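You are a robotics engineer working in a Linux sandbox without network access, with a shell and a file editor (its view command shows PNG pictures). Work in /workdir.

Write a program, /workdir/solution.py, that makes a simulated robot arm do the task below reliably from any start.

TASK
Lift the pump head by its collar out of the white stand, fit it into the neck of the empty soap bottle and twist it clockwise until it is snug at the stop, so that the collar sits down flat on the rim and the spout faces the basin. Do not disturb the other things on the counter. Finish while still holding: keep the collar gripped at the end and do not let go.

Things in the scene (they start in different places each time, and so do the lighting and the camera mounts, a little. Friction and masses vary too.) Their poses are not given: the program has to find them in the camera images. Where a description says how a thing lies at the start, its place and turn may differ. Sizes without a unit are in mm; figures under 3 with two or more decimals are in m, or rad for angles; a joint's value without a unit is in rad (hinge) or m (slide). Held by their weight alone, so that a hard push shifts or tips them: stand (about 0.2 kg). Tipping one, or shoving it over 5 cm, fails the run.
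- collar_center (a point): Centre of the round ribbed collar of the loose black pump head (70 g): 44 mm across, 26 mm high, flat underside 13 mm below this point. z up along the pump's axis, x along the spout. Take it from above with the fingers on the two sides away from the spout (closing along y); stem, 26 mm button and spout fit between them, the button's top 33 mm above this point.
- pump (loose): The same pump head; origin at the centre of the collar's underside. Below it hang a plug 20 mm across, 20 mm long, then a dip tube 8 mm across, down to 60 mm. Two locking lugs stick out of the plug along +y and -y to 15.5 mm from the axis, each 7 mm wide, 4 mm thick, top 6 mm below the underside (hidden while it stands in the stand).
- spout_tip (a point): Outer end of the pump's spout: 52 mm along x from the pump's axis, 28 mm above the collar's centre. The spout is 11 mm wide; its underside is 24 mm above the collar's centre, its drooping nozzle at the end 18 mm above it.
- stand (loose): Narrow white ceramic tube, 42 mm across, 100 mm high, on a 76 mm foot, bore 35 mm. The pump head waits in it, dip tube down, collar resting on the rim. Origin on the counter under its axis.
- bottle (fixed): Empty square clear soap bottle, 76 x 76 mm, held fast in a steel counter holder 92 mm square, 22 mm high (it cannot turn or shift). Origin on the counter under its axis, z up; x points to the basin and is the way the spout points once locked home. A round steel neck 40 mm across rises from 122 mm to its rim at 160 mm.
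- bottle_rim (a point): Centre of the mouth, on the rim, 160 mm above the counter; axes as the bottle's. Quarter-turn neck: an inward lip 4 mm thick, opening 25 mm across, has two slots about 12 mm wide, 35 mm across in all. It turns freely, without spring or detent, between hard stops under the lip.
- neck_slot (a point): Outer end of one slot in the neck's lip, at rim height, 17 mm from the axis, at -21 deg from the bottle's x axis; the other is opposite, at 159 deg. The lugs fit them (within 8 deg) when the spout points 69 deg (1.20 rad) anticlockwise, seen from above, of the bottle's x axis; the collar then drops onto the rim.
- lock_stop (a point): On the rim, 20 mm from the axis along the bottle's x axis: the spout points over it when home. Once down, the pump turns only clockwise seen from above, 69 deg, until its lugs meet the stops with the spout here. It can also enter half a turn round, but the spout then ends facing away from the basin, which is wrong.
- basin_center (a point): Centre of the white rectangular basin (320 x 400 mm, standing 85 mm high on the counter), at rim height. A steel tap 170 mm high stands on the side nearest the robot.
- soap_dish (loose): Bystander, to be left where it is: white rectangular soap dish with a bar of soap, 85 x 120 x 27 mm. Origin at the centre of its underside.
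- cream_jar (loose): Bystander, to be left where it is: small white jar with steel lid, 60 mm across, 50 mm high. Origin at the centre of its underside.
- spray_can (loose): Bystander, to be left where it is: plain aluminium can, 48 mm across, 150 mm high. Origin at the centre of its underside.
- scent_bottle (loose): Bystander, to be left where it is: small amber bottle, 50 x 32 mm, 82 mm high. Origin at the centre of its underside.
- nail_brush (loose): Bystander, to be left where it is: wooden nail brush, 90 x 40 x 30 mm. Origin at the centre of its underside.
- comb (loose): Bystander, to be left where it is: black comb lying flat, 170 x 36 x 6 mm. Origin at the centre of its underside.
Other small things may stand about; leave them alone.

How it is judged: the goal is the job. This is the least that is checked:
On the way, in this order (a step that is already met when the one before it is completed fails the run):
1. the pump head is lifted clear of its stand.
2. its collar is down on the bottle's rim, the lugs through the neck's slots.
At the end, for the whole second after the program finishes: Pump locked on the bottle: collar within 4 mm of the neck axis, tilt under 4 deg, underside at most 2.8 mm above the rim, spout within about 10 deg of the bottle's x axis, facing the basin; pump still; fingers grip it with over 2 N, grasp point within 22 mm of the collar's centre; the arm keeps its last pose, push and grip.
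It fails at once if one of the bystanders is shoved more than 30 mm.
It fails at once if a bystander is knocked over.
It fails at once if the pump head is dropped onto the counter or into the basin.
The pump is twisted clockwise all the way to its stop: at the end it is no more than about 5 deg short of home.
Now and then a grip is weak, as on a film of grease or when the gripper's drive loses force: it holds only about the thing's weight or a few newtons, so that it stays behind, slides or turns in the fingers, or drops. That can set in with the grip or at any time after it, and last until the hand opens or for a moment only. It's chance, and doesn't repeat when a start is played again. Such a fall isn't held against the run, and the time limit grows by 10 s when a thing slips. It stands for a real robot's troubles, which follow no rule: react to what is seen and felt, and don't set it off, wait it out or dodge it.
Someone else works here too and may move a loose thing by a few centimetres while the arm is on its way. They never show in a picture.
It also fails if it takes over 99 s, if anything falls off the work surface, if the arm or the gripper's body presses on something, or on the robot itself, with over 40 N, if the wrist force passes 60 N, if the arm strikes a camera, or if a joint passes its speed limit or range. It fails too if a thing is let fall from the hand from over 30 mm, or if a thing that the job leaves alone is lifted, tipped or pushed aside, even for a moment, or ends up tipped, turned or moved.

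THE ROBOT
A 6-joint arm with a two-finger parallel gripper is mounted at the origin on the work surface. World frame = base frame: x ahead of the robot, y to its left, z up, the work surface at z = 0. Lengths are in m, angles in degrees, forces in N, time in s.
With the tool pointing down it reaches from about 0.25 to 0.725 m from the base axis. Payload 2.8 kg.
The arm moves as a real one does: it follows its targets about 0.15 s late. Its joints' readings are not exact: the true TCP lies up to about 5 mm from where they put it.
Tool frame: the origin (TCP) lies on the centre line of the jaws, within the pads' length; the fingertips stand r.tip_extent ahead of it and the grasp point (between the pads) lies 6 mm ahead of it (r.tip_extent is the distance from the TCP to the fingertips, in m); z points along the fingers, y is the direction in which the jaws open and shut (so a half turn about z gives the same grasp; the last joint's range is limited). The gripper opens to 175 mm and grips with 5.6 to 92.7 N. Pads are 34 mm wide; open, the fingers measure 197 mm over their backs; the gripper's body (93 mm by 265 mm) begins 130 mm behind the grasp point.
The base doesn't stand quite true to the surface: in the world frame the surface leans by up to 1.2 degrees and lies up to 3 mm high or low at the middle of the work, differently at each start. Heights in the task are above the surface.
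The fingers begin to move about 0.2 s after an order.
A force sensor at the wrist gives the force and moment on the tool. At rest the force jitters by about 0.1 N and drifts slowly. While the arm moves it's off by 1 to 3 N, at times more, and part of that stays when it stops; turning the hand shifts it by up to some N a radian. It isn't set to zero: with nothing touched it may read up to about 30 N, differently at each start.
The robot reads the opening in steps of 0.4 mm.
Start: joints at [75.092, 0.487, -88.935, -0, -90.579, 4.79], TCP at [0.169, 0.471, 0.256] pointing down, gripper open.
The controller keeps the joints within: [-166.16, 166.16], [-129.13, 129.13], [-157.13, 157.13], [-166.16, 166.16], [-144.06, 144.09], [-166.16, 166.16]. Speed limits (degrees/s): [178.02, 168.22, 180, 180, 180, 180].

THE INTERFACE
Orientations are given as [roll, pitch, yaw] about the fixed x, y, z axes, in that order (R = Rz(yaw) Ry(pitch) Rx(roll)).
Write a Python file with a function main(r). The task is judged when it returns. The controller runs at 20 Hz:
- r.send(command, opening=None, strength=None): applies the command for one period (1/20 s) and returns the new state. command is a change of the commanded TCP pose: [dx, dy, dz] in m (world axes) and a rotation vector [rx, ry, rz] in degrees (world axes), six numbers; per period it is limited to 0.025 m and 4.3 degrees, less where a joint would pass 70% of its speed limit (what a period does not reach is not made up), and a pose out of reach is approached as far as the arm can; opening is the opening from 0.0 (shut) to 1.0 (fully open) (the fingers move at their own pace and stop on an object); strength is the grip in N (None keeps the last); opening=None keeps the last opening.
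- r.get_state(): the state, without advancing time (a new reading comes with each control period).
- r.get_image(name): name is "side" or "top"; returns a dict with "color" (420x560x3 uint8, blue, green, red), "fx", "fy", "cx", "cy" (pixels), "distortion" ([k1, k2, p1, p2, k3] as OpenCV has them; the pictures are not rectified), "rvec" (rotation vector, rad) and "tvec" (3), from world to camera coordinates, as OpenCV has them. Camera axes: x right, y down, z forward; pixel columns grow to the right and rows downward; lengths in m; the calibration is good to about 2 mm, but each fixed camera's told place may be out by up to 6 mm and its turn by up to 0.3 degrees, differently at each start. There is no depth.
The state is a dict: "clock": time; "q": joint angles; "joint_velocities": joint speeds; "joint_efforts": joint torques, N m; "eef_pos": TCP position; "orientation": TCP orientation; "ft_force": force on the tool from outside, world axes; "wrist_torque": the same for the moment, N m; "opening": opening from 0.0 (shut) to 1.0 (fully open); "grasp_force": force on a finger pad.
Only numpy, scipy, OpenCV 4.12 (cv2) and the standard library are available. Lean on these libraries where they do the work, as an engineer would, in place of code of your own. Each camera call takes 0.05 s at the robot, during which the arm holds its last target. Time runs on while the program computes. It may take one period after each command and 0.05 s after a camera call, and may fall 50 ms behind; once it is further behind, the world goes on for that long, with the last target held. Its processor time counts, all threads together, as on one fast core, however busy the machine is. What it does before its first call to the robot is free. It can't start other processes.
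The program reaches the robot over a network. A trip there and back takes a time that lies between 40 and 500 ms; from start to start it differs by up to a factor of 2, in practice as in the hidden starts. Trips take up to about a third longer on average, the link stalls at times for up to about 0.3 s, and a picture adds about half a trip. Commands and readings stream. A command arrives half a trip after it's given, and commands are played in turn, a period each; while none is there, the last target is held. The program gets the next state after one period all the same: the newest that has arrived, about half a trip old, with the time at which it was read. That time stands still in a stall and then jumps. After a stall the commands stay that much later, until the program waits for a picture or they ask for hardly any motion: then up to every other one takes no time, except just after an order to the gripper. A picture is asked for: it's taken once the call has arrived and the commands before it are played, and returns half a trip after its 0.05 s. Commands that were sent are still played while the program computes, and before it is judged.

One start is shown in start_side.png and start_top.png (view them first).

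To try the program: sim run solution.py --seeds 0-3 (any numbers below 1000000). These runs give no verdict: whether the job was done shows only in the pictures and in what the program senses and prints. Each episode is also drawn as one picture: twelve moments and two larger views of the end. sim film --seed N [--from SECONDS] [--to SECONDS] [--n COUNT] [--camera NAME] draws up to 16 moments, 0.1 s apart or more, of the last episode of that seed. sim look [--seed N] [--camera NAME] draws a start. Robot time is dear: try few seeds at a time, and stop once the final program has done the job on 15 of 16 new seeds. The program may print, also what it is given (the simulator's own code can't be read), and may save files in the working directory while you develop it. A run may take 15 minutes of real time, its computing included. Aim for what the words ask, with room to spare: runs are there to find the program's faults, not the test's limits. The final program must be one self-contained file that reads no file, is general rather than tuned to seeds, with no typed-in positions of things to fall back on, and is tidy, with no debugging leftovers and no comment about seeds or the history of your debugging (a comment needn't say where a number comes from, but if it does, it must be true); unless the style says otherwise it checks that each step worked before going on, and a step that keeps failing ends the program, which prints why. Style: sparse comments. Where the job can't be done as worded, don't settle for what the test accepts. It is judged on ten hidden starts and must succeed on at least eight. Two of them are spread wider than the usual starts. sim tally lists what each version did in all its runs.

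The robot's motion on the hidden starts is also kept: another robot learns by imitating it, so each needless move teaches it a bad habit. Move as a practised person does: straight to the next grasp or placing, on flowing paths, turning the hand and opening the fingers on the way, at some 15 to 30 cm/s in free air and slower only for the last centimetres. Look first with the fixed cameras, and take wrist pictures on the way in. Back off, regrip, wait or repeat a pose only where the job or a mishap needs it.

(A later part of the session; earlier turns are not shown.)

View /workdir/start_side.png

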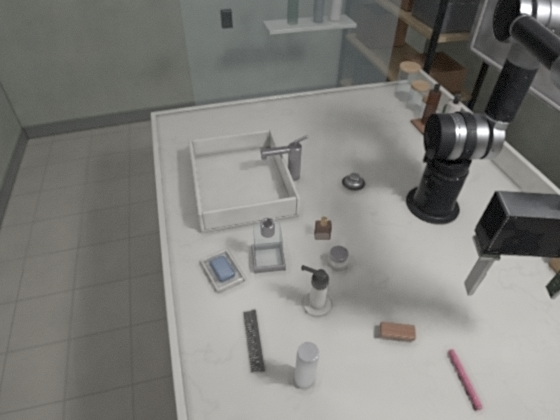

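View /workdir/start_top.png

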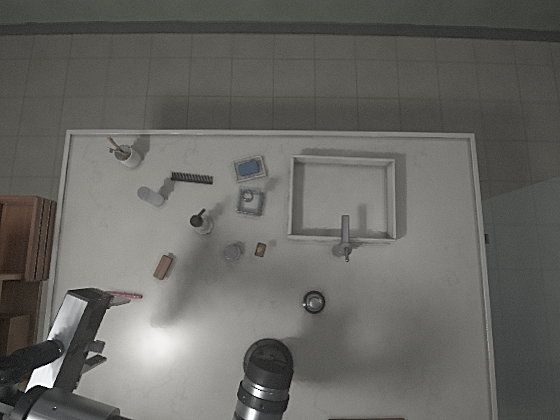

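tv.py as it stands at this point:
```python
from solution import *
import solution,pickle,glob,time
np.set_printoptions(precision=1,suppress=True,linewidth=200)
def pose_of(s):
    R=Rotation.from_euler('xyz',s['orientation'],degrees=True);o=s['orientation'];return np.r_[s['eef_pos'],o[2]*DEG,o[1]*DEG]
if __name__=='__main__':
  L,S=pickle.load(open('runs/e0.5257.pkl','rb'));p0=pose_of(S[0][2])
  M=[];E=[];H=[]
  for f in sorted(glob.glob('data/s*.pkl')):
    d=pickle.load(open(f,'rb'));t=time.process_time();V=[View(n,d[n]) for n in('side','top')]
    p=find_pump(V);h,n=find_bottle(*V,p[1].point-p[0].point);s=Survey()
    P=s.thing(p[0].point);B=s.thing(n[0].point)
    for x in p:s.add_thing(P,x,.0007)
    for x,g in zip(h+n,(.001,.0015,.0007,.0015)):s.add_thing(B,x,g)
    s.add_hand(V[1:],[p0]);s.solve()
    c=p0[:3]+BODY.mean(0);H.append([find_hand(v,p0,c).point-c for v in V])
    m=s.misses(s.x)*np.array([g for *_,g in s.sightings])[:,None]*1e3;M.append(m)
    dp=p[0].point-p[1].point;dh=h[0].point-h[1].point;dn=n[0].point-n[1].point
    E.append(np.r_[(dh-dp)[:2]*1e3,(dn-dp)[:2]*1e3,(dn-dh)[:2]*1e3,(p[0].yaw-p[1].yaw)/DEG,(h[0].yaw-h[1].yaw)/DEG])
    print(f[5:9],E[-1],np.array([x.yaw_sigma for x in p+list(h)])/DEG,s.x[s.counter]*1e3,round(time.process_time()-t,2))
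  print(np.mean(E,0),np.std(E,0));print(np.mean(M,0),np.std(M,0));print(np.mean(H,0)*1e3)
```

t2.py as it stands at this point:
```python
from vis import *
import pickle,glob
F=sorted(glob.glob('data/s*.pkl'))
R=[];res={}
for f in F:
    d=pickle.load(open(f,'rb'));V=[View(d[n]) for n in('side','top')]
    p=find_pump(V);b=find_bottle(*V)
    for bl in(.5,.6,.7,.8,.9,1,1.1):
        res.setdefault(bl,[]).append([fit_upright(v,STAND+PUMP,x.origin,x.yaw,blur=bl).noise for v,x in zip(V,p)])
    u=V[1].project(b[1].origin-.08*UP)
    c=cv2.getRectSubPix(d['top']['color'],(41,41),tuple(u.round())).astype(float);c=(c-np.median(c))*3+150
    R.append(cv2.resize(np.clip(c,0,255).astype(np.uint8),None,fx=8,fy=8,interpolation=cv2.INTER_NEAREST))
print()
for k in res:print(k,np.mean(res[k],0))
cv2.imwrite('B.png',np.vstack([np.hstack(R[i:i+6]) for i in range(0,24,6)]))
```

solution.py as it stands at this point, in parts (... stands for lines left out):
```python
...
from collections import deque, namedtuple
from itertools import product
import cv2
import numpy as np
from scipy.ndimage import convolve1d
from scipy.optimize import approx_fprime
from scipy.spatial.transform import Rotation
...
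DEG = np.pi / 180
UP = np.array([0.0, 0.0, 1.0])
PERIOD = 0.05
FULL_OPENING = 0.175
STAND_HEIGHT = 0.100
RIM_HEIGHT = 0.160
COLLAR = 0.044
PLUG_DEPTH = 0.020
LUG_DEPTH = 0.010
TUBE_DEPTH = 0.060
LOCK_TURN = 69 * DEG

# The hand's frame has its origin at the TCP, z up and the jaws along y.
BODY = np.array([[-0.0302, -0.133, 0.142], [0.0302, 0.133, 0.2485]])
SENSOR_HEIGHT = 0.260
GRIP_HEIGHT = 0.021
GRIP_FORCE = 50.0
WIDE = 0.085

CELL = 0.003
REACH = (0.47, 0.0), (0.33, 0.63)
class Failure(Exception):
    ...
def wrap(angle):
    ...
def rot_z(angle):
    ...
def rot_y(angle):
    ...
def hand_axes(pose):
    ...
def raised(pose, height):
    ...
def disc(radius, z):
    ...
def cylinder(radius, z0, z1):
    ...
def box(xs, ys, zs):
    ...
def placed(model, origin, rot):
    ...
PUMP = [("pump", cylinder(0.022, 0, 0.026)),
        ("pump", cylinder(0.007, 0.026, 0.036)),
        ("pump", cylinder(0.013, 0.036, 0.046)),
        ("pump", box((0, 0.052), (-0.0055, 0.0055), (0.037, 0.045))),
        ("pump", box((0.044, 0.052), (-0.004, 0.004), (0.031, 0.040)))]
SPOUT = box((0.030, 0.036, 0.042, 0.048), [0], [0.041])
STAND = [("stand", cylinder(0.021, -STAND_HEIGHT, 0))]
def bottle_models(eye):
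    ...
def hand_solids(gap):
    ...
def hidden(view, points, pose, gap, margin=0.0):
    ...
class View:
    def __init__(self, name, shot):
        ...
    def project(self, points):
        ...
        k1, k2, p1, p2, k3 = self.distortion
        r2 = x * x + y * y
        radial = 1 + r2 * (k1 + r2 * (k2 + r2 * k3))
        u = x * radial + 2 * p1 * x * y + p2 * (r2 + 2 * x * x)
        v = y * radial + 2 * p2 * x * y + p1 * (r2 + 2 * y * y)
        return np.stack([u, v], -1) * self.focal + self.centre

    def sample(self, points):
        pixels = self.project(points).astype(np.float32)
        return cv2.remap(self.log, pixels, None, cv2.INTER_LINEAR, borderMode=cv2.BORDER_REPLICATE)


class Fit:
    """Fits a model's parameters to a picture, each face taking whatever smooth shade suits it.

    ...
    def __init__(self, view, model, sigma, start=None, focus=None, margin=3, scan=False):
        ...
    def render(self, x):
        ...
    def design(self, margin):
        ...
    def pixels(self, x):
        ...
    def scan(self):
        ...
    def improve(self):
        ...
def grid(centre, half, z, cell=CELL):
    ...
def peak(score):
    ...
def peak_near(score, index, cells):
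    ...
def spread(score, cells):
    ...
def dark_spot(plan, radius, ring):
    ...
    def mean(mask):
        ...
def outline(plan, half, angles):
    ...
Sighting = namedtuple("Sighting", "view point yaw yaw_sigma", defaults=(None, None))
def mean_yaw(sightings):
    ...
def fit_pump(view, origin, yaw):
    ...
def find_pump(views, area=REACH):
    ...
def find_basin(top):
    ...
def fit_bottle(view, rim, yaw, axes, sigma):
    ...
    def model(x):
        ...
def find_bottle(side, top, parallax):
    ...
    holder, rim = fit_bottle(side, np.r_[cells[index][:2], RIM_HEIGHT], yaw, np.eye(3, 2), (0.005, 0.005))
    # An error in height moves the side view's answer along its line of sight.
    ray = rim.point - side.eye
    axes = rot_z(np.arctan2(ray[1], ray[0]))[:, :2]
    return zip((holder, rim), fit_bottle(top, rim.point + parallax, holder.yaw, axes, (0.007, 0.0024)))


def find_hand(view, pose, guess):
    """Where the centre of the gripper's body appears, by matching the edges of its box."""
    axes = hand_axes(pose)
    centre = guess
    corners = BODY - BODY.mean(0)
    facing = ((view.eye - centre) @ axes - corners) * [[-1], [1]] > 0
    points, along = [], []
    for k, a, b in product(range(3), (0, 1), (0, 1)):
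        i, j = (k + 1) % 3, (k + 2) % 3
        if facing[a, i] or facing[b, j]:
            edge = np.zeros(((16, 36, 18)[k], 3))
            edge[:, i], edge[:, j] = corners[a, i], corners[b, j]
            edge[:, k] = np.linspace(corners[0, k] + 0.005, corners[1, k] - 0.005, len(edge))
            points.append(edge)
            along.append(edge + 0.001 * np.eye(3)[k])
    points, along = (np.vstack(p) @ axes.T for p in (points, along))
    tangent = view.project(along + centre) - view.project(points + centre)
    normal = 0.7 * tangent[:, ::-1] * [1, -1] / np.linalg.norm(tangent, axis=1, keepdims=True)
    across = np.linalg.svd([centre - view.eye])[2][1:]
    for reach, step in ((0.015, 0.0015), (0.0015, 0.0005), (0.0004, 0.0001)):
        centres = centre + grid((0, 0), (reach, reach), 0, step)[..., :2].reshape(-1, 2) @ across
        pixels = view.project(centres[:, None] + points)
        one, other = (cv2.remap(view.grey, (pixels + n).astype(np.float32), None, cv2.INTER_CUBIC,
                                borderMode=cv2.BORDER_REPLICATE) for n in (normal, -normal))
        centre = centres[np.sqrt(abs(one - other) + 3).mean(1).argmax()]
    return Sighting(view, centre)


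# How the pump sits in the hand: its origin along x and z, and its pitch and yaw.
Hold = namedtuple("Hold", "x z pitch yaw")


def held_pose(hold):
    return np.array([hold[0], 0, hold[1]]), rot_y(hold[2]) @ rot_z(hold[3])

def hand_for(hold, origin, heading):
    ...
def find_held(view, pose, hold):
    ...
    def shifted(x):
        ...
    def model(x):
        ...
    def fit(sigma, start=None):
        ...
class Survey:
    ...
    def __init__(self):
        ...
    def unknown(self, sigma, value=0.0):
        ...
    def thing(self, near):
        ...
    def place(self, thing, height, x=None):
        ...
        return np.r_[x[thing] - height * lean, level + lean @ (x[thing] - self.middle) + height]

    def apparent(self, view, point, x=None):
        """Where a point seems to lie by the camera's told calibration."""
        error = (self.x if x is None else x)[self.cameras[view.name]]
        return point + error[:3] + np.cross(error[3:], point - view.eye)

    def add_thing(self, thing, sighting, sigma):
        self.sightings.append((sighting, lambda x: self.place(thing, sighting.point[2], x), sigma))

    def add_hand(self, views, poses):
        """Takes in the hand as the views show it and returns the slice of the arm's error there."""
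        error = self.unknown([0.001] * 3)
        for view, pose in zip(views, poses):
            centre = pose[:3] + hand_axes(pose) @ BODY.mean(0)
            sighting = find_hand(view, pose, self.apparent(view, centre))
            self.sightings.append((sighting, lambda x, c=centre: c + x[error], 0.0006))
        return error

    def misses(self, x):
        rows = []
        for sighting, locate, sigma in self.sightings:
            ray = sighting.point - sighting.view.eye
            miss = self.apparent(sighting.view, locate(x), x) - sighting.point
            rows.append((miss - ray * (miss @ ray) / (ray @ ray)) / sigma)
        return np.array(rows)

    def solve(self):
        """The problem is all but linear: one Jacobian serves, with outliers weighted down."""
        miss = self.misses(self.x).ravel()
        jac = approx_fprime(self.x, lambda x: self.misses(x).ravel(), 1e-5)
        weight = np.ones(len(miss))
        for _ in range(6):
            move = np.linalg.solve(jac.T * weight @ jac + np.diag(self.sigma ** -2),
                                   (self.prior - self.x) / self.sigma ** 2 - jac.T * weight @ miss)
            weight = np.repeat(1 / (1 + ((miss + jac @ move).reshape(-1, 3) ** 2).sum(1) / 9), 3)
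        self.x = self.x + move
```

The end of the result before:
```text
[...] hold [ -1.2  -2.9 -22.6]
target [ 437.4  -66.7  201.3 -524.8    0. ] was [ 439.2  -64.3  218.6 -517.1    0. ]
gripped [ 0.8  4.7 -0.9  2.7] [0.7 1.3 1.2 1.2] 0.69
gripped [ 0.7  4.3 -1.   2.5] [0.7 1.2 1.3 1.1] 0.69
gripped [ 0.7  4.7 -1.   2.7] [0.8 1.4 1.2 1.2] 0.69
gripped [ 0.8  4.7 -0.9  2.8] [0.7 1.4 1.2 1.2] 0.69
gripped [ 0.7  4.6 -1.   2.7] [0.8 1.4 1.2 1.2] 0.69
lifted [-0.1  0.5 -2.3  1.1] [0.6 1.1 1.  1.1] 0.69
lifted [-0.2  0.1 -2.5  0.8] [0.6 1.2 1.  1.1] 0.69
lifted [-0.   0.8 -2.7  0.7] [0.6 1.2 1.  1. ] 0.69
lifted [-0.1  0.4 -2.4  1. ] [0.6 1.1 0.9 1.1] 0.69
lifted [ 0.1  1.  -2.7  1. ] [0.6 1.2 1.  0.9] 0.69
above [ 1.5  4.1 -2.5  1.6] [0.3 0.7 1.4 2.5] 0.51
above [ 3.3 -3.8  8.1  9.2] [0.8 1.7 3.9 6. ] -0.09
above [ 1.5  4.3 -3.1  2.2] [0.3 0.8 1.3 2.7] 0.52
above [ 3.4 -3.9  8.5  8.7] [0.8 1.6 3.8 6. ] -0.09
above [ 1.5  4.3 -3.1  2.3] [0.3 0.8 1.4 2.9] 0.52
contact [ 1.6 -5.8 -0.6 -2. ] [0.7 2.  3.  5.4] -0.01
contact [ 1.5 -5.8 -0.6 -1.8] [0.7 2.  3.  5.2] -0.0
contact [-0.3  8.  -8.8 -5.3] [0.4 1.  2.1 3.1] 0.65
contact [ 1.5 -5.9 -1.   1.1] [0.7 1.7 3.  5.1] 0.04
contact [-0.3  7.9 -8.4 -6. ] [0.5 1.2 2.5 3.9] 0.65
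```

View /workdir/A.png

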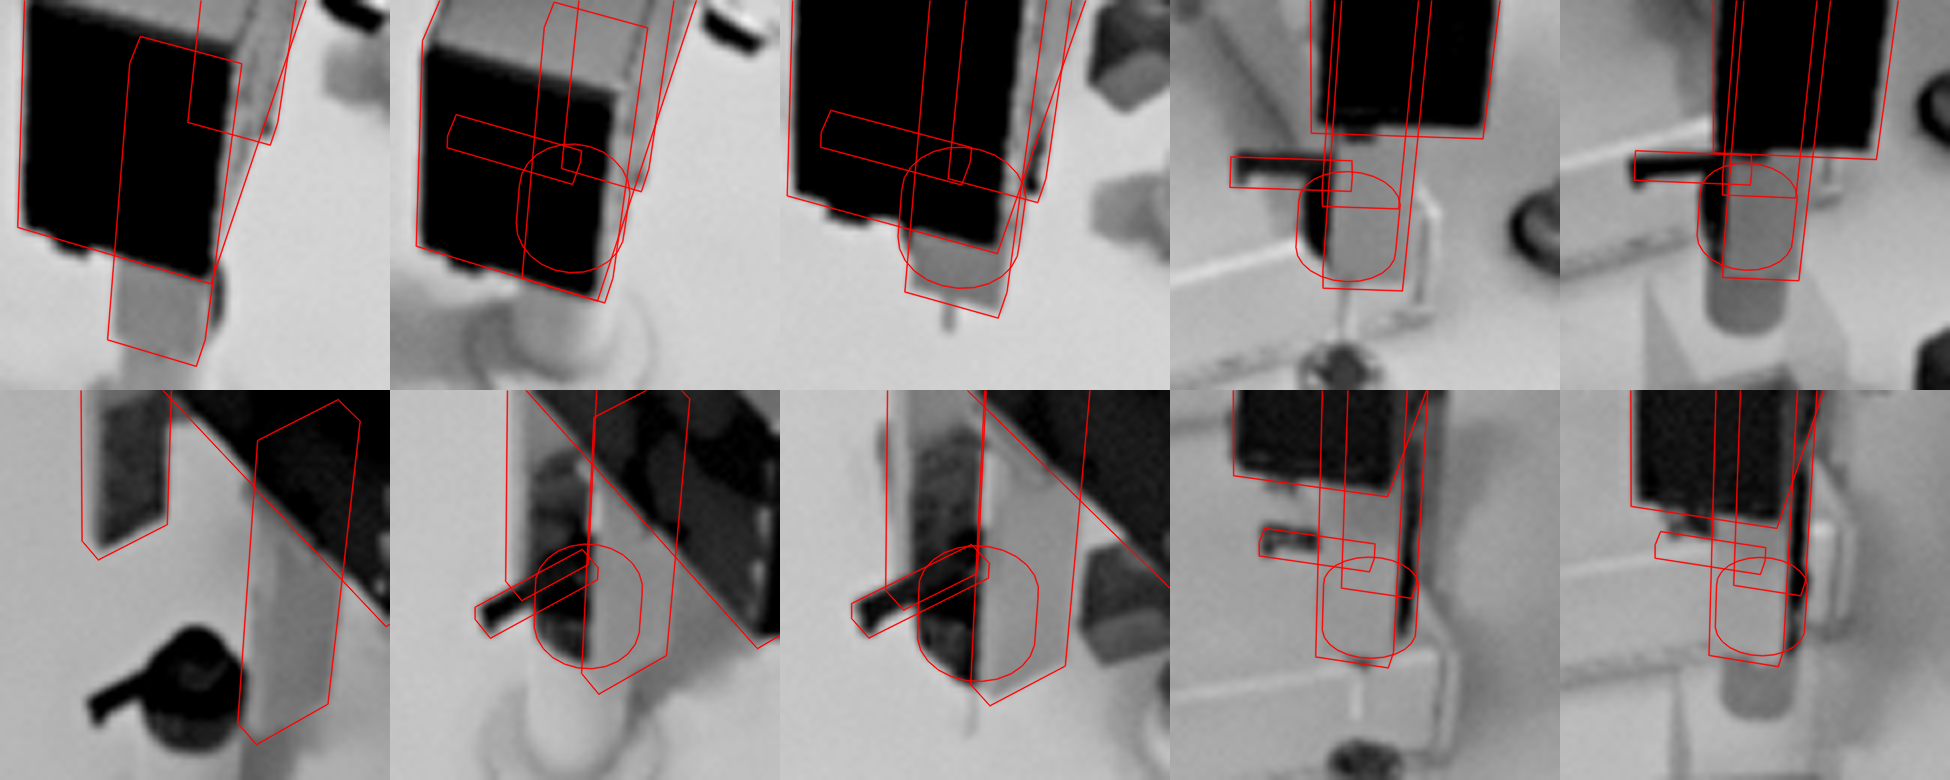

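```bash
cd /workdir; cat > t7.py <<'E'
from tv import *
ims=[]
for f in['runs/e0.5257.pkl','runs/e0.5215.pkl']:
    L,S=pickle.load(open(f,'rb'));S={t:([View(n,d[n]) for n in('side','top')],pose_of(s),s) for t,d,s in S}
    for t in('hover','above'):
      for v in S[t][0]:
        pose=S[t][1];c=find_hand(v,pose,pose[:3]+BODY.mean(0)).point
        u=v.project(c).round();n=120;k=8
        g=cv2.getRectSubPix(np.exp(v.log)-10,(n+1,n+1),tuple(u));im=cv2.cvtColor(cv2.resize(g.astype(np.uint8),None,fx=k,fy=k,interpolation=cv2.INTER_CUBIC),8)
        for q in v.project(box(*(BODY-BODY.mean(0)).T)@hand_axes(pose).T+c):
            cv2.drawMarker(im,tuple(((q-u+n/2+.5)*k-.5).round().astype(int)),(0,0,255),0,9)
        ims.append(im)
cv2.imwrite('A.png',np.vstack([np.hstack(ims[:2]),np.hstack(ims[2:4])]))
cv2.imwrite('B.png',np.vstack([np.hstack(ims[4:6]),np.hstack(ims[6:])]))
E
python3 t7.py
```

View /workdir/A.png

View /workdir/B.png

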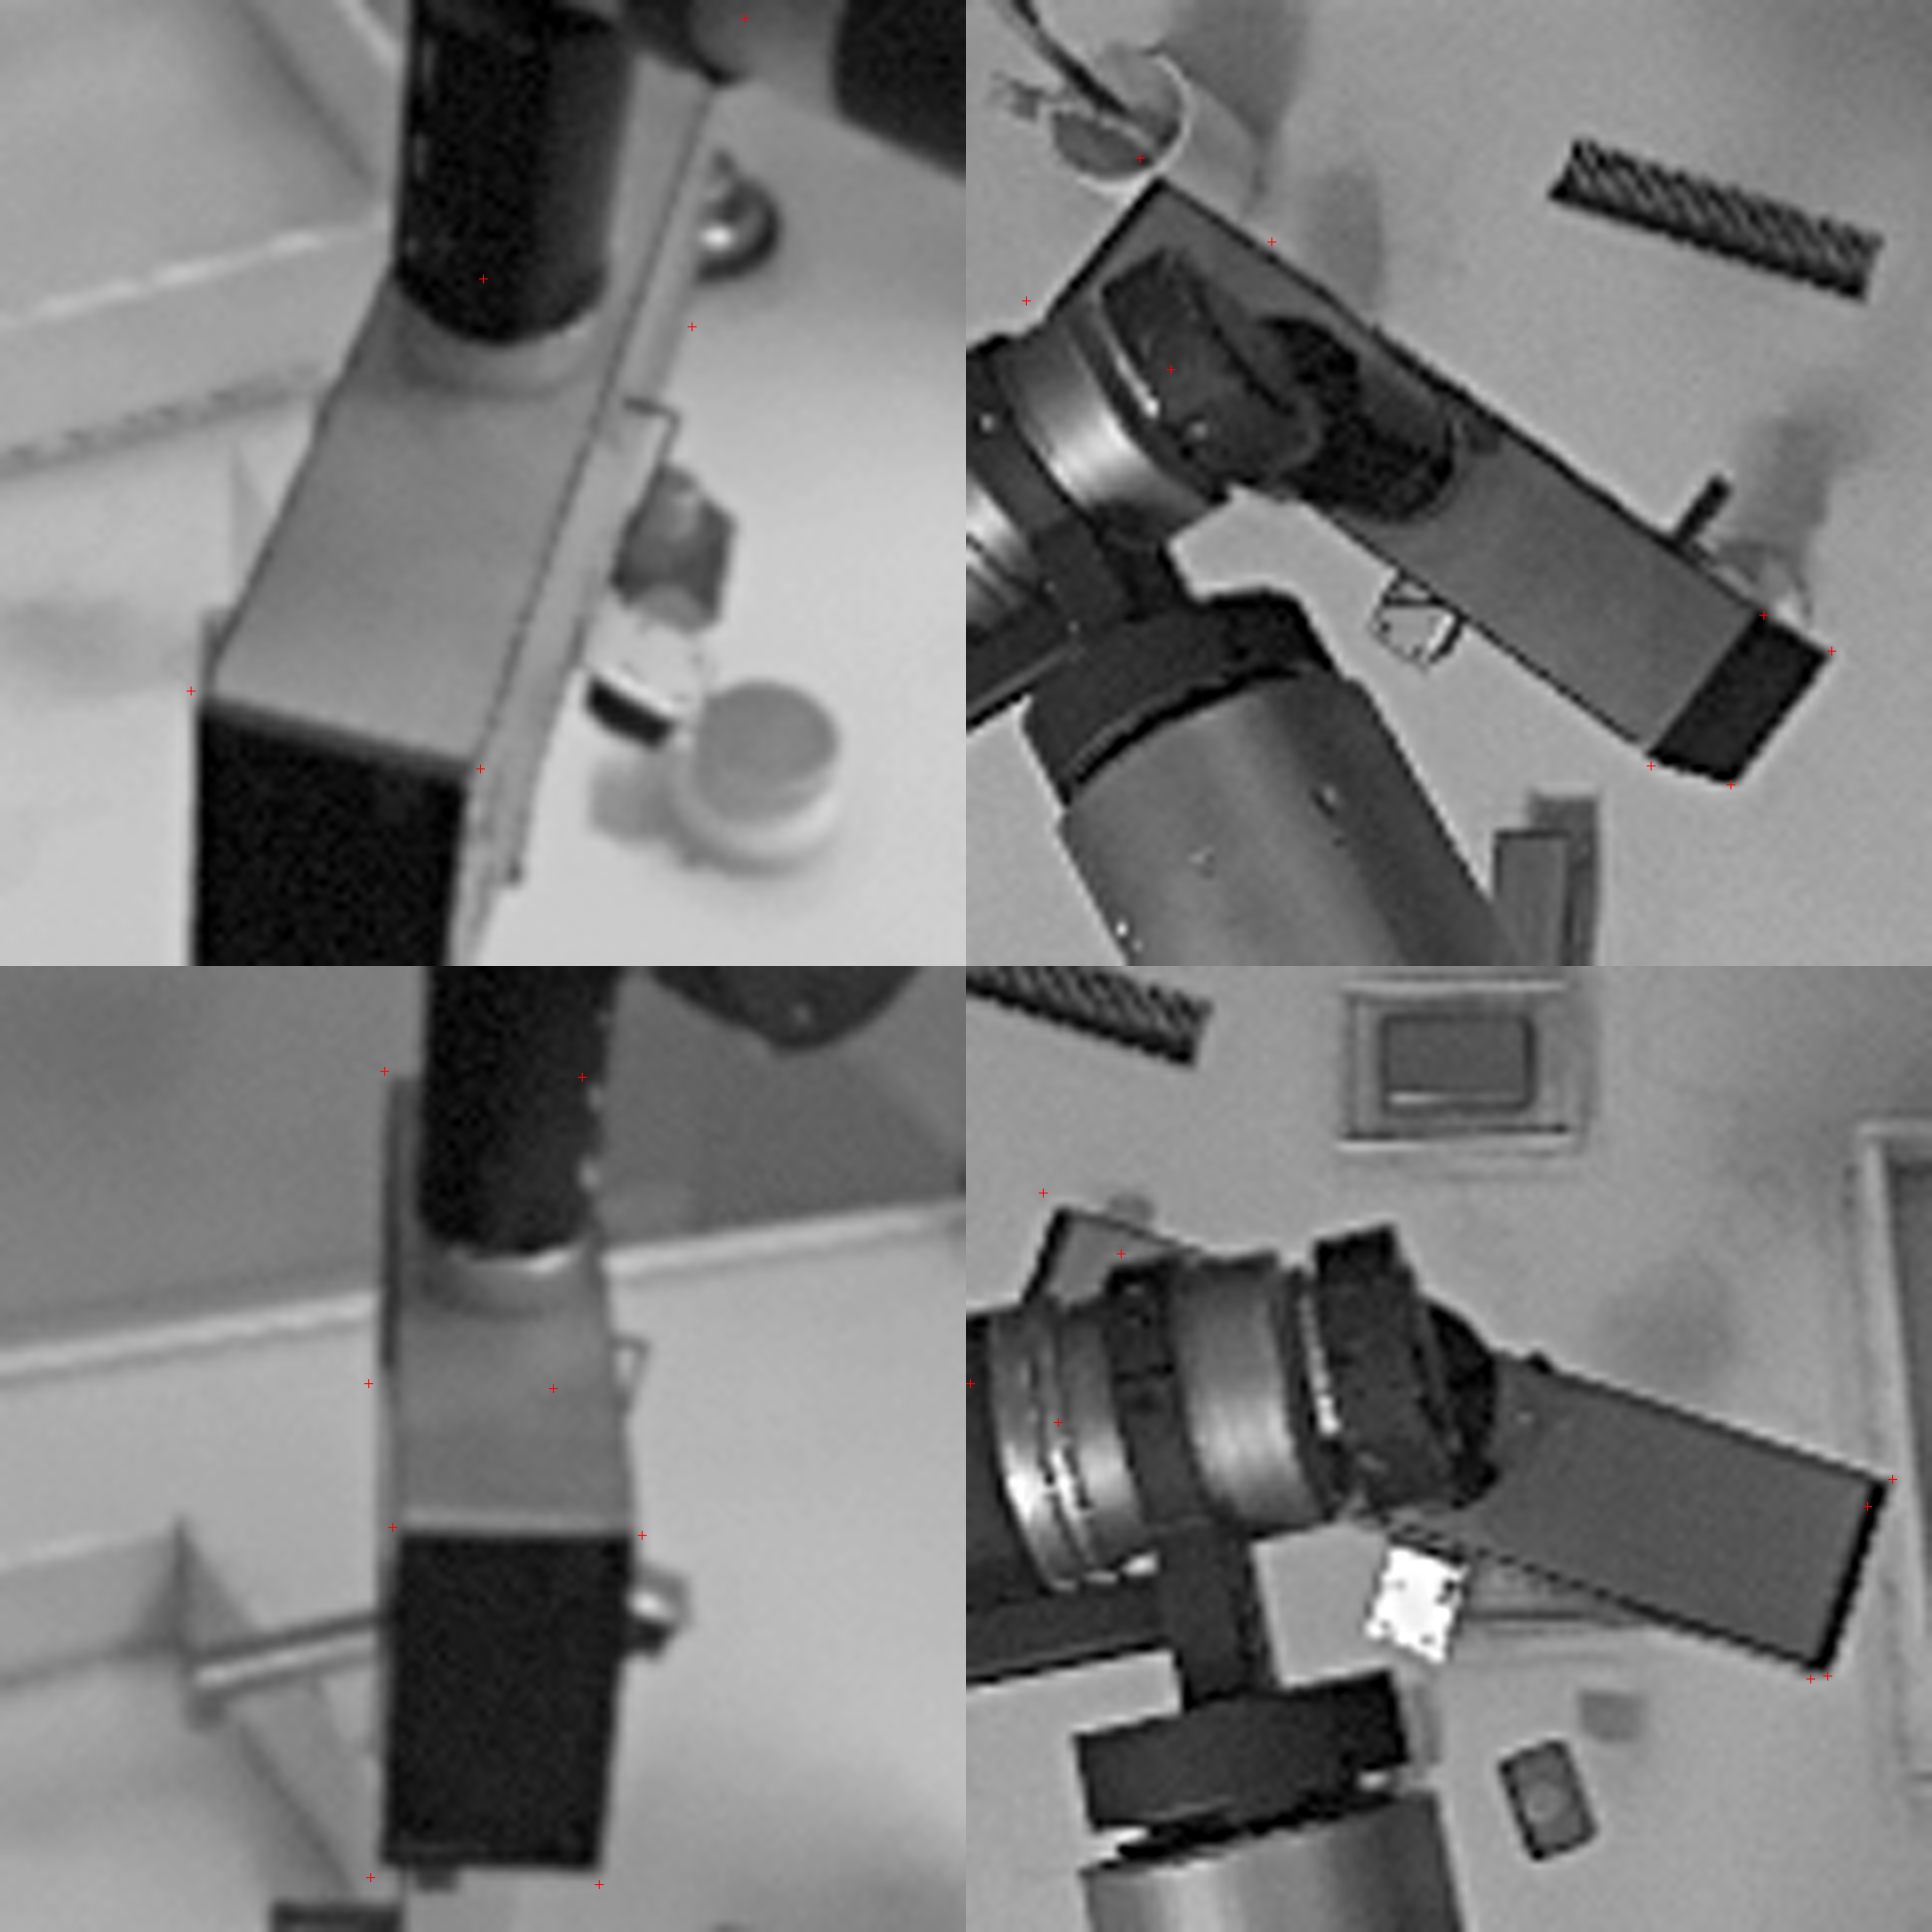

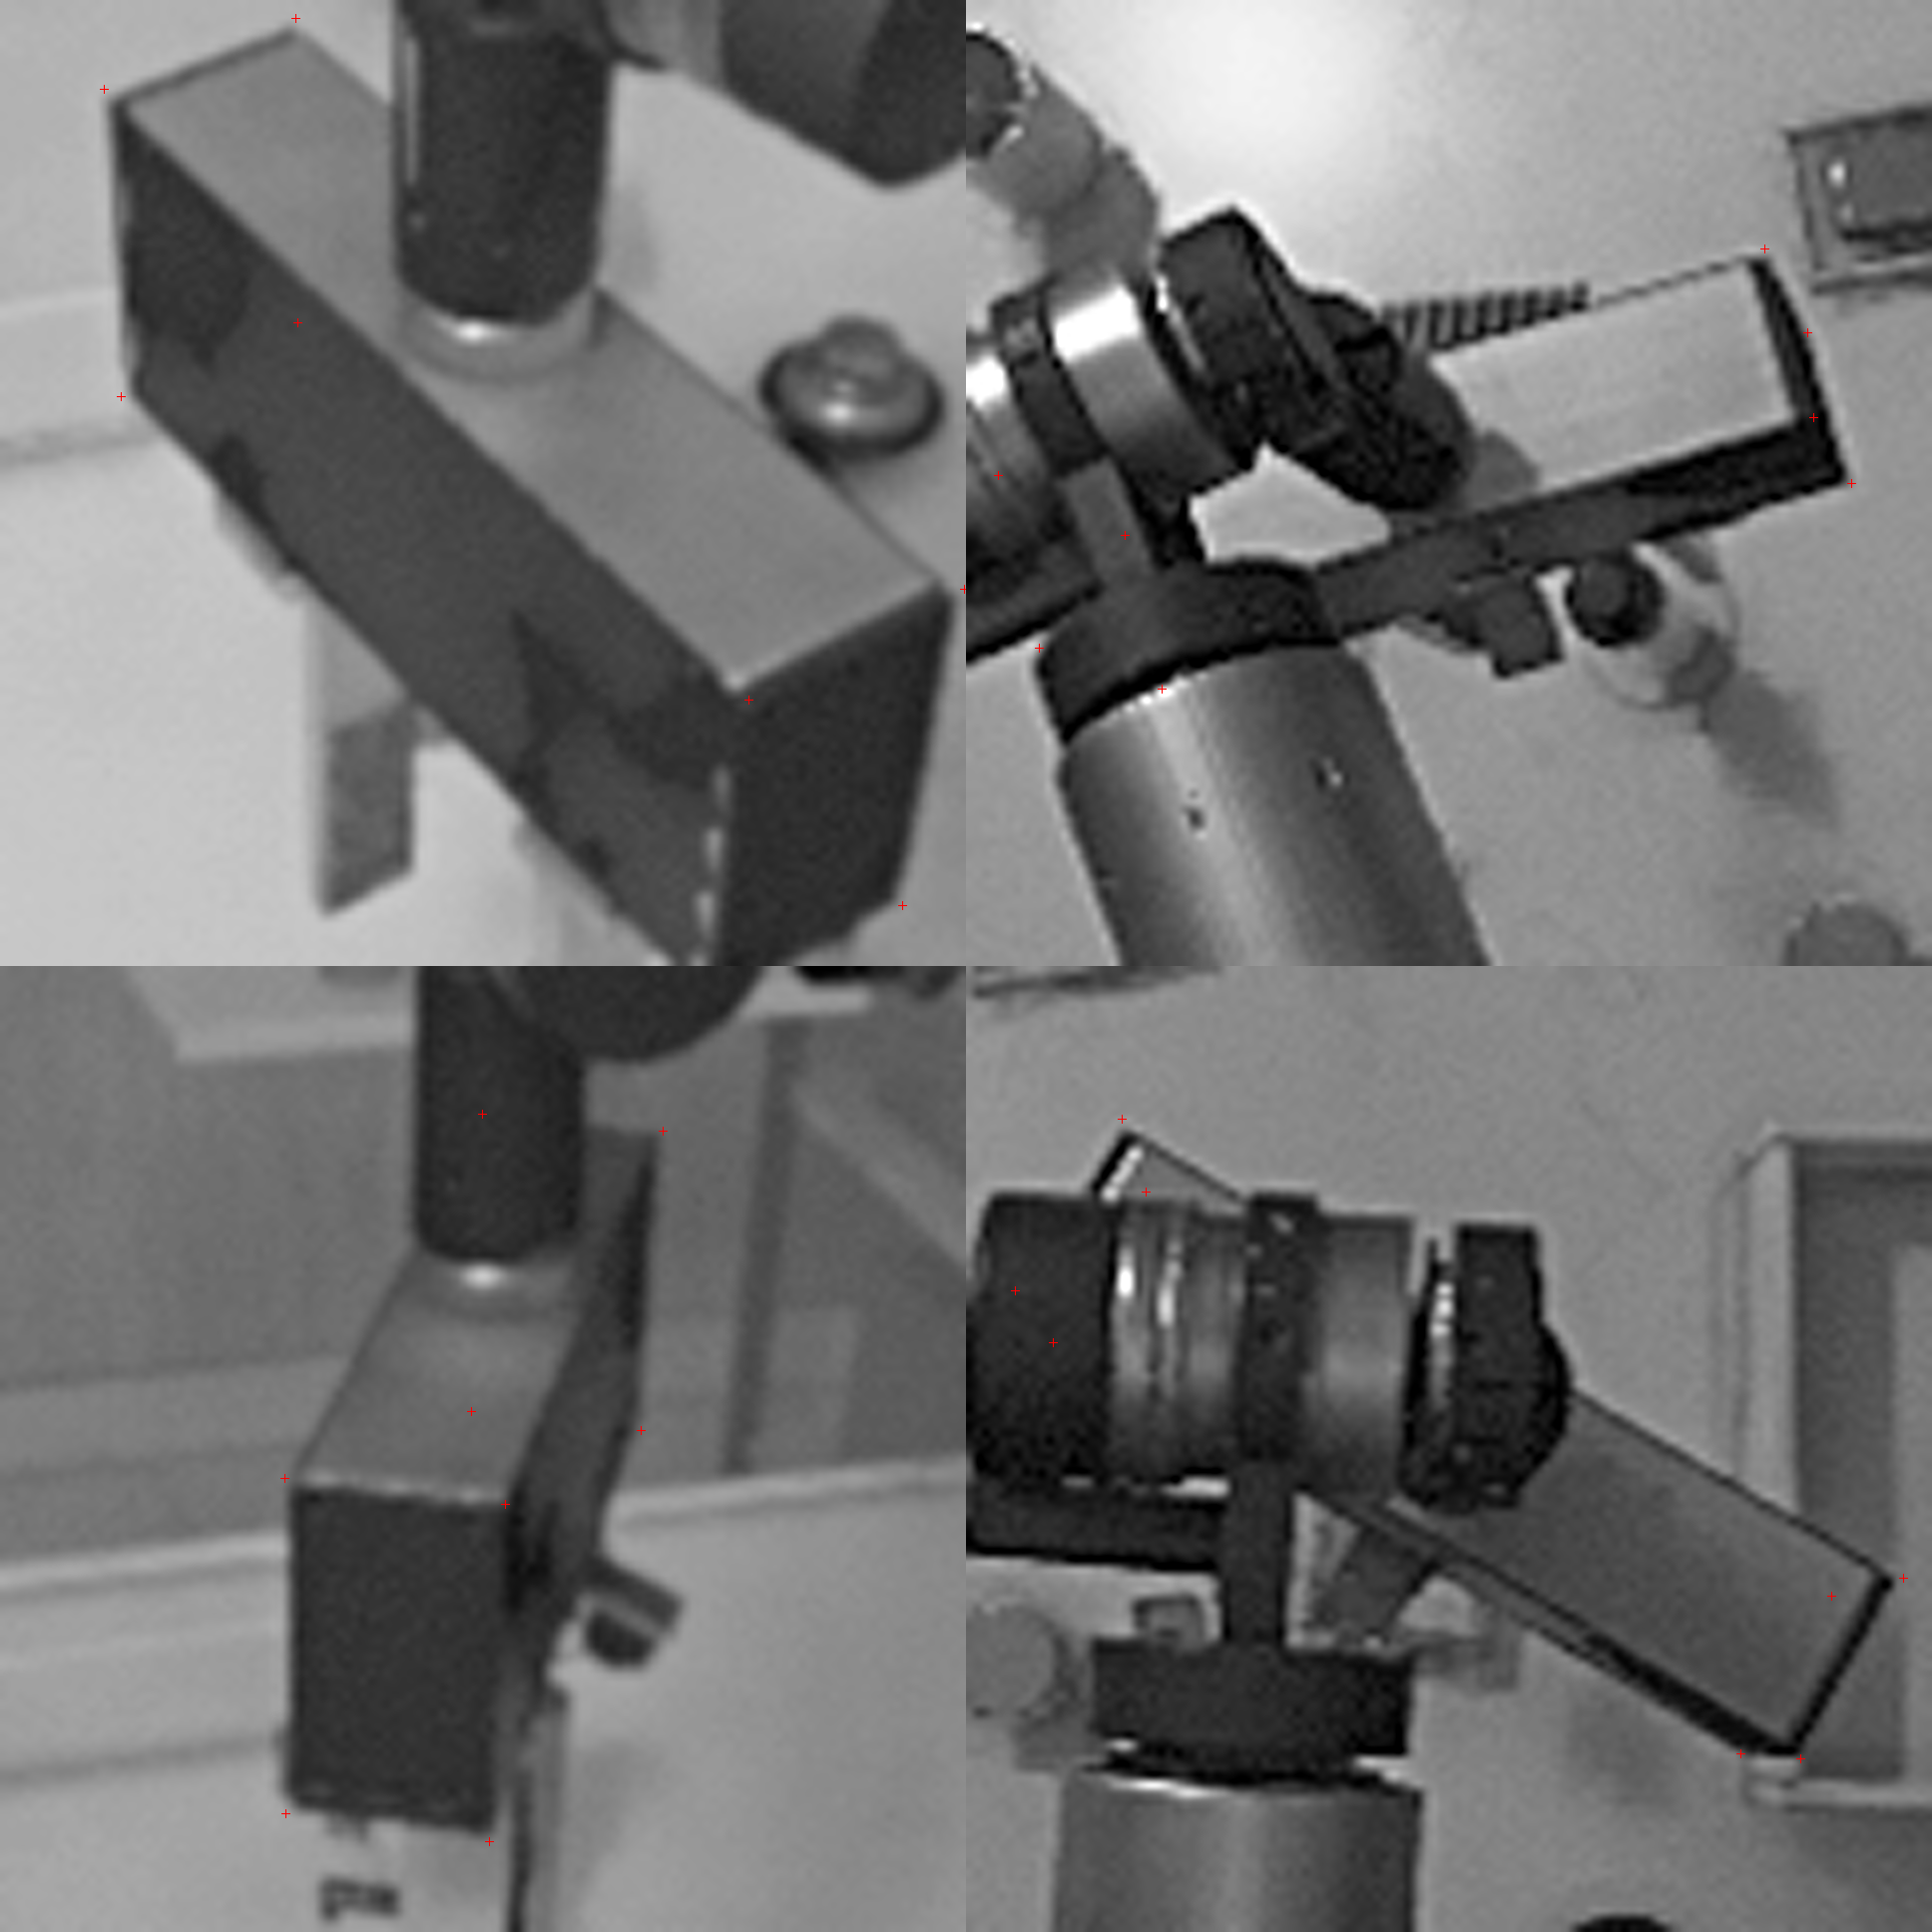

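```bash
cd /workdir; python3 - <<'E'
s=open('solution.py').read()
a=s.index("def find_hand");b=s.index("# How the pump sits")
s=s[:a]+'''def body_outline(view, pose):
    """Short pieces of the outline of the gripper's bevelled body, as rows of points."""
    corners = box(*(BODY - BODY.mean(0)).T)
    corners = np.vstack([corners * (1 - BEVEL + BEVEL * axis) for axis in np.eye(3)])
    corners = (corners + BODY.mean(0)) @ hand_axes(pose).T + pose[:3]
    hull = corners[cv2.convexHull(view.project(corners).astype(np.float32), returnPoints=False)[:, 0]]
    pieces = []
    for start, end in zip(hull, np.roll(hull, -1, 0)):
        count = int(np.linalg.norm(view.project(end) - view.project(start)) / 10)
        pieces.extend(np.linspace(start, end, 8 * count + 2)[1:-1].reshape(count, 8, 3))
    return np.array(pieces)


def find_hand(view, pose, offset):
    """Points on the body's outline, where they appear, and the outline's normal there."""
    pieces = body_outline(view, pose)
    middles = pieces.mean(1)
    normals = np.cross(middles - view.eye, pieces[:, 0] - pieces[:, -1])
    normals /= np.linalg.norm(normals, axis=1, keepdims=True)

    def rise(points):
        """The outward step in brightness at each piece."""
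        outer, inner = (view.sample(points.reshape(-1, 8 * len(pieces), 3) + np.repeat(side * normals, 8, 0), view.grey)
                        for side in (0.001, -0.001))
        return (outer - inner).reshape(-1, len(pieces), 8).mean(2)

    shifts = grid((0, 0), (0.016, 0.016), 0, 0.001)[..., :2].reshape(-1, 2) @ np.linalg.svd([pose[:3] - view.eye])[2][1:]
    score = np.sqrt(np.maximum(rise(pieces + offset + shifts[:, None, None]), 0) + 3).sum(1)
    offset = offset + shifts[score.argmax()]
    steps = np.linspace(-0.003, 0.003, 31)
    profile = rise(pieces + offset + steps[:, None, None, None] * normals[:, None])
    crest = np.maximum(profile - 0.8 * profile.max(0), 0) + 1e-9
    clear = (profile.max(0) > 8) & (np.maximum(profile[0], profile[-1]) < 0.8 * profile.max(0))
    seen = middles + offset + (steps @ crest / crest.sum(0))[:, None] * normals
    return middles[clear], seen[clear], normals[clear]


'''+s[b:]
s=s.replace('''    def sample(self, points):
        pixels = self.project(points).astype(np.float32)
        return cv2.remap(self.log, pixels, None, cv2.INTER_LINEAR, borderMode=cv2.BORDER_REPLICATE)''','''    def sample(self, points, image=None):
        image = self.log if image is None else image
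        pixels = self.project(points).astype(np.float32)
        return cv2.remap(image, pixels, None, cv2.INTER_CUBIC, borderMode=cv2.BORDER_REPLICATE)''')
s=s.replace("SENSOR_HEIGHT =","BEVEL = 0.04\nSENSOR_HEIGHT =")
a=s.index("    def add_thing");b=s.index("    def solve(self)")
s=s[:a]+'''    def add_thing(self, thing, sighting, sigma):
        across = np.linalg.svd([sighting.point - sighting.view.eye])[2][1:]
        self.sightings.append((sighting.view, lambda x: self.place(thing, sighting.point[2], x), sighting.point, across / sigma))

    def add_hand(self, views, poses):
        """Takes in the hand as the views show it; returns the unknown for the arm's error there."""
        error = self.unknown([0.001] * 3)
        for view, pose in zip(views, poses):
            centre = pose[:3] + hand_axes(pose) @ BODY.mean(0)
            points, seen, normals = find_hand(view, pose, self.apparent(view, centre) - centre)
            self.sightings.append((view, lambda x, points=points: points + x[error], seen, normals / 0.001))
        return error

    def misses(self, x):
        return np.concatenate([((self.apparent(view, locate(x), x) - seen) * gauge).sum(1)
                               for view, locate, seen, gauge in self.sightings])

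    def solve(self):
        """The problem is all but linear: one Jacobian serves, with outliers weighted down."""
        miss = self.misses(self.x)
        jac = approx_fprime(self.x, self.misses, 1e-5)
        weight = np.ones(len(miss))
        for _ in range(8):
            move = np.linalg.solve(jac.T * weight @ jac + np.diag(self.sigma ** -2),
                                   (self.prior - self.x) / self.sigma ** 2 - jac.T * weight @ miss)
            weight = 1 / (1 + ((miss + jac @ move) / 1.5) ** 2)
        self.x = self.x + move
'''
s=s.replace("[[-0.0302, -0.133, 0.142], [0.0302, 0.133, 0.2485]]","[[-0.0295, -0.131, 0.143], [0.0295, 0.131, 0.247]]")
open('solution.py','w').write(s)
E
cat > calib.py <<'E'
from tv import *
import sys
EP=[]
for f in['runs/e0.5257.pkl','runs/e0.5215.pkl']:
    L,S=pickle.load(open(f,'rb'));EP.append([([View(n,d[n]) for n in('side','top')],pose_of(s)) for t,d,s in S if t not in('gripped','tube')])
p0=EP[0][0][1]
for f in sorted(glob.glob('data/s*.pkl')):
    d=pickle.load(open(f,'rb'));EP.append([([View(n,d[n]) for n in('side','top')],p0)])
for f in sorted(glob.glob('runs/r*.pkl')):
    D=pickle.load(open(f,'rb'));EP.append([([View(n,d) for n,d,_ in g],pose_of(g[0][2])) for g in D['looks']])
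def setp(p):
    solution.BODY[:]=np.array([[p[5]-p[0],p[6]-p[1],p[2]],[p[5]+p[0],p[6]+p[1],p[3]]]);solution.BEVEL=p[4]
def run(p):
    setp(p);H=np.zeros((7,7));g=np.zeros(7);res=[]
    for ep in EP:
        s=Survey();rows=[]
        for V,pose in ep:
            s.add_hand(V,[pose]*2);s.solve()
            for v,loc,seen,gauge in s.sightings[-len(V):]:
                x0=s.x*0;P=(loc(x0)-pose[:3])@hand_axes(pose);n=gauge@hand_axes(pose)
                half=(BODY[1]-BODY[0])/2;u=(P-BODY.mean(0))/half
                inset=(abs(abs(u)-(1-p[4]))<1e-3)*np.sign(u)*half
                rows.append(np.c_[n[:,0]*u[:,0],n[:,1]*u[:,1],n[:,2]*(1-u[:,2])/2,n[:,2]*(1+u[:,2])/2,-(n*inset).sum(1),n[:,0],n[:,1]])
        m=s.misses(s.x);J=approx_fprime(s.x,s.misses,1e-5);K=np.vstack(rows);w=1/(1+(m/1.5)**2)
        A=np.linalg.inv(J.T*w@J+np.diag(s.sigma**-2));B=J.T*w@K
        H+=K.T*w@K-B.T@A@B;g+=K.T*w@m;res.append(np.median(abs(m)))
    return -np.linalg.solve(H,g),np.sqrt(np.diag(np.linalg.inv(H))),res
p=np.array([BODY[1,0],BODY[1,1],BODY[0,2],BODY[1,2],BEVEL,0,0])
np.set_printoptions(precision=2)
for i in range(4):
    d,sd,res=run(p);p+=d;print(p*1e3,sd*1e3,np.array(res[:2]),np.mean(res))
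E
OPENBLAS_NUM_THREADS=1 python3 calib.py
```

```text
[ 29.41 131.21 141.33 244.36  -1.22   0.04   0.72] [0.12 0.29 1.06 0.98 9.24 0.52 0.51] [0.4  0.35] 0.3667303996672102
[ 29.54 131.63 141.03 244.75   2.57  -0.03   0.8 ] [ nan  nan  nan  nan  nan 0.51 0.5 ] [0.34 0.34] 0.30594519437782053
[ 29.36 131.12 141.42 244.56 -12.51   0.05   0.71] [0.11 0.28 1.05 0.98 8.66 0.52 0.51] [0.36 0.33] 0.30139492470347307
[ 28.76 128.53 142.85 245.09 -24.18   0.36   0.82] [ nan  nan  nan  nan  nan 0.52 0.51] [0.35 0.45] 0.3200908219127282
/workdir/calib.py:27: RuntimeWarning: invalid value encountered in sqrt
  return -np.linalg.solve(H,g),np.sqrt(np.diag(np.linalg.inv(H))),res
```

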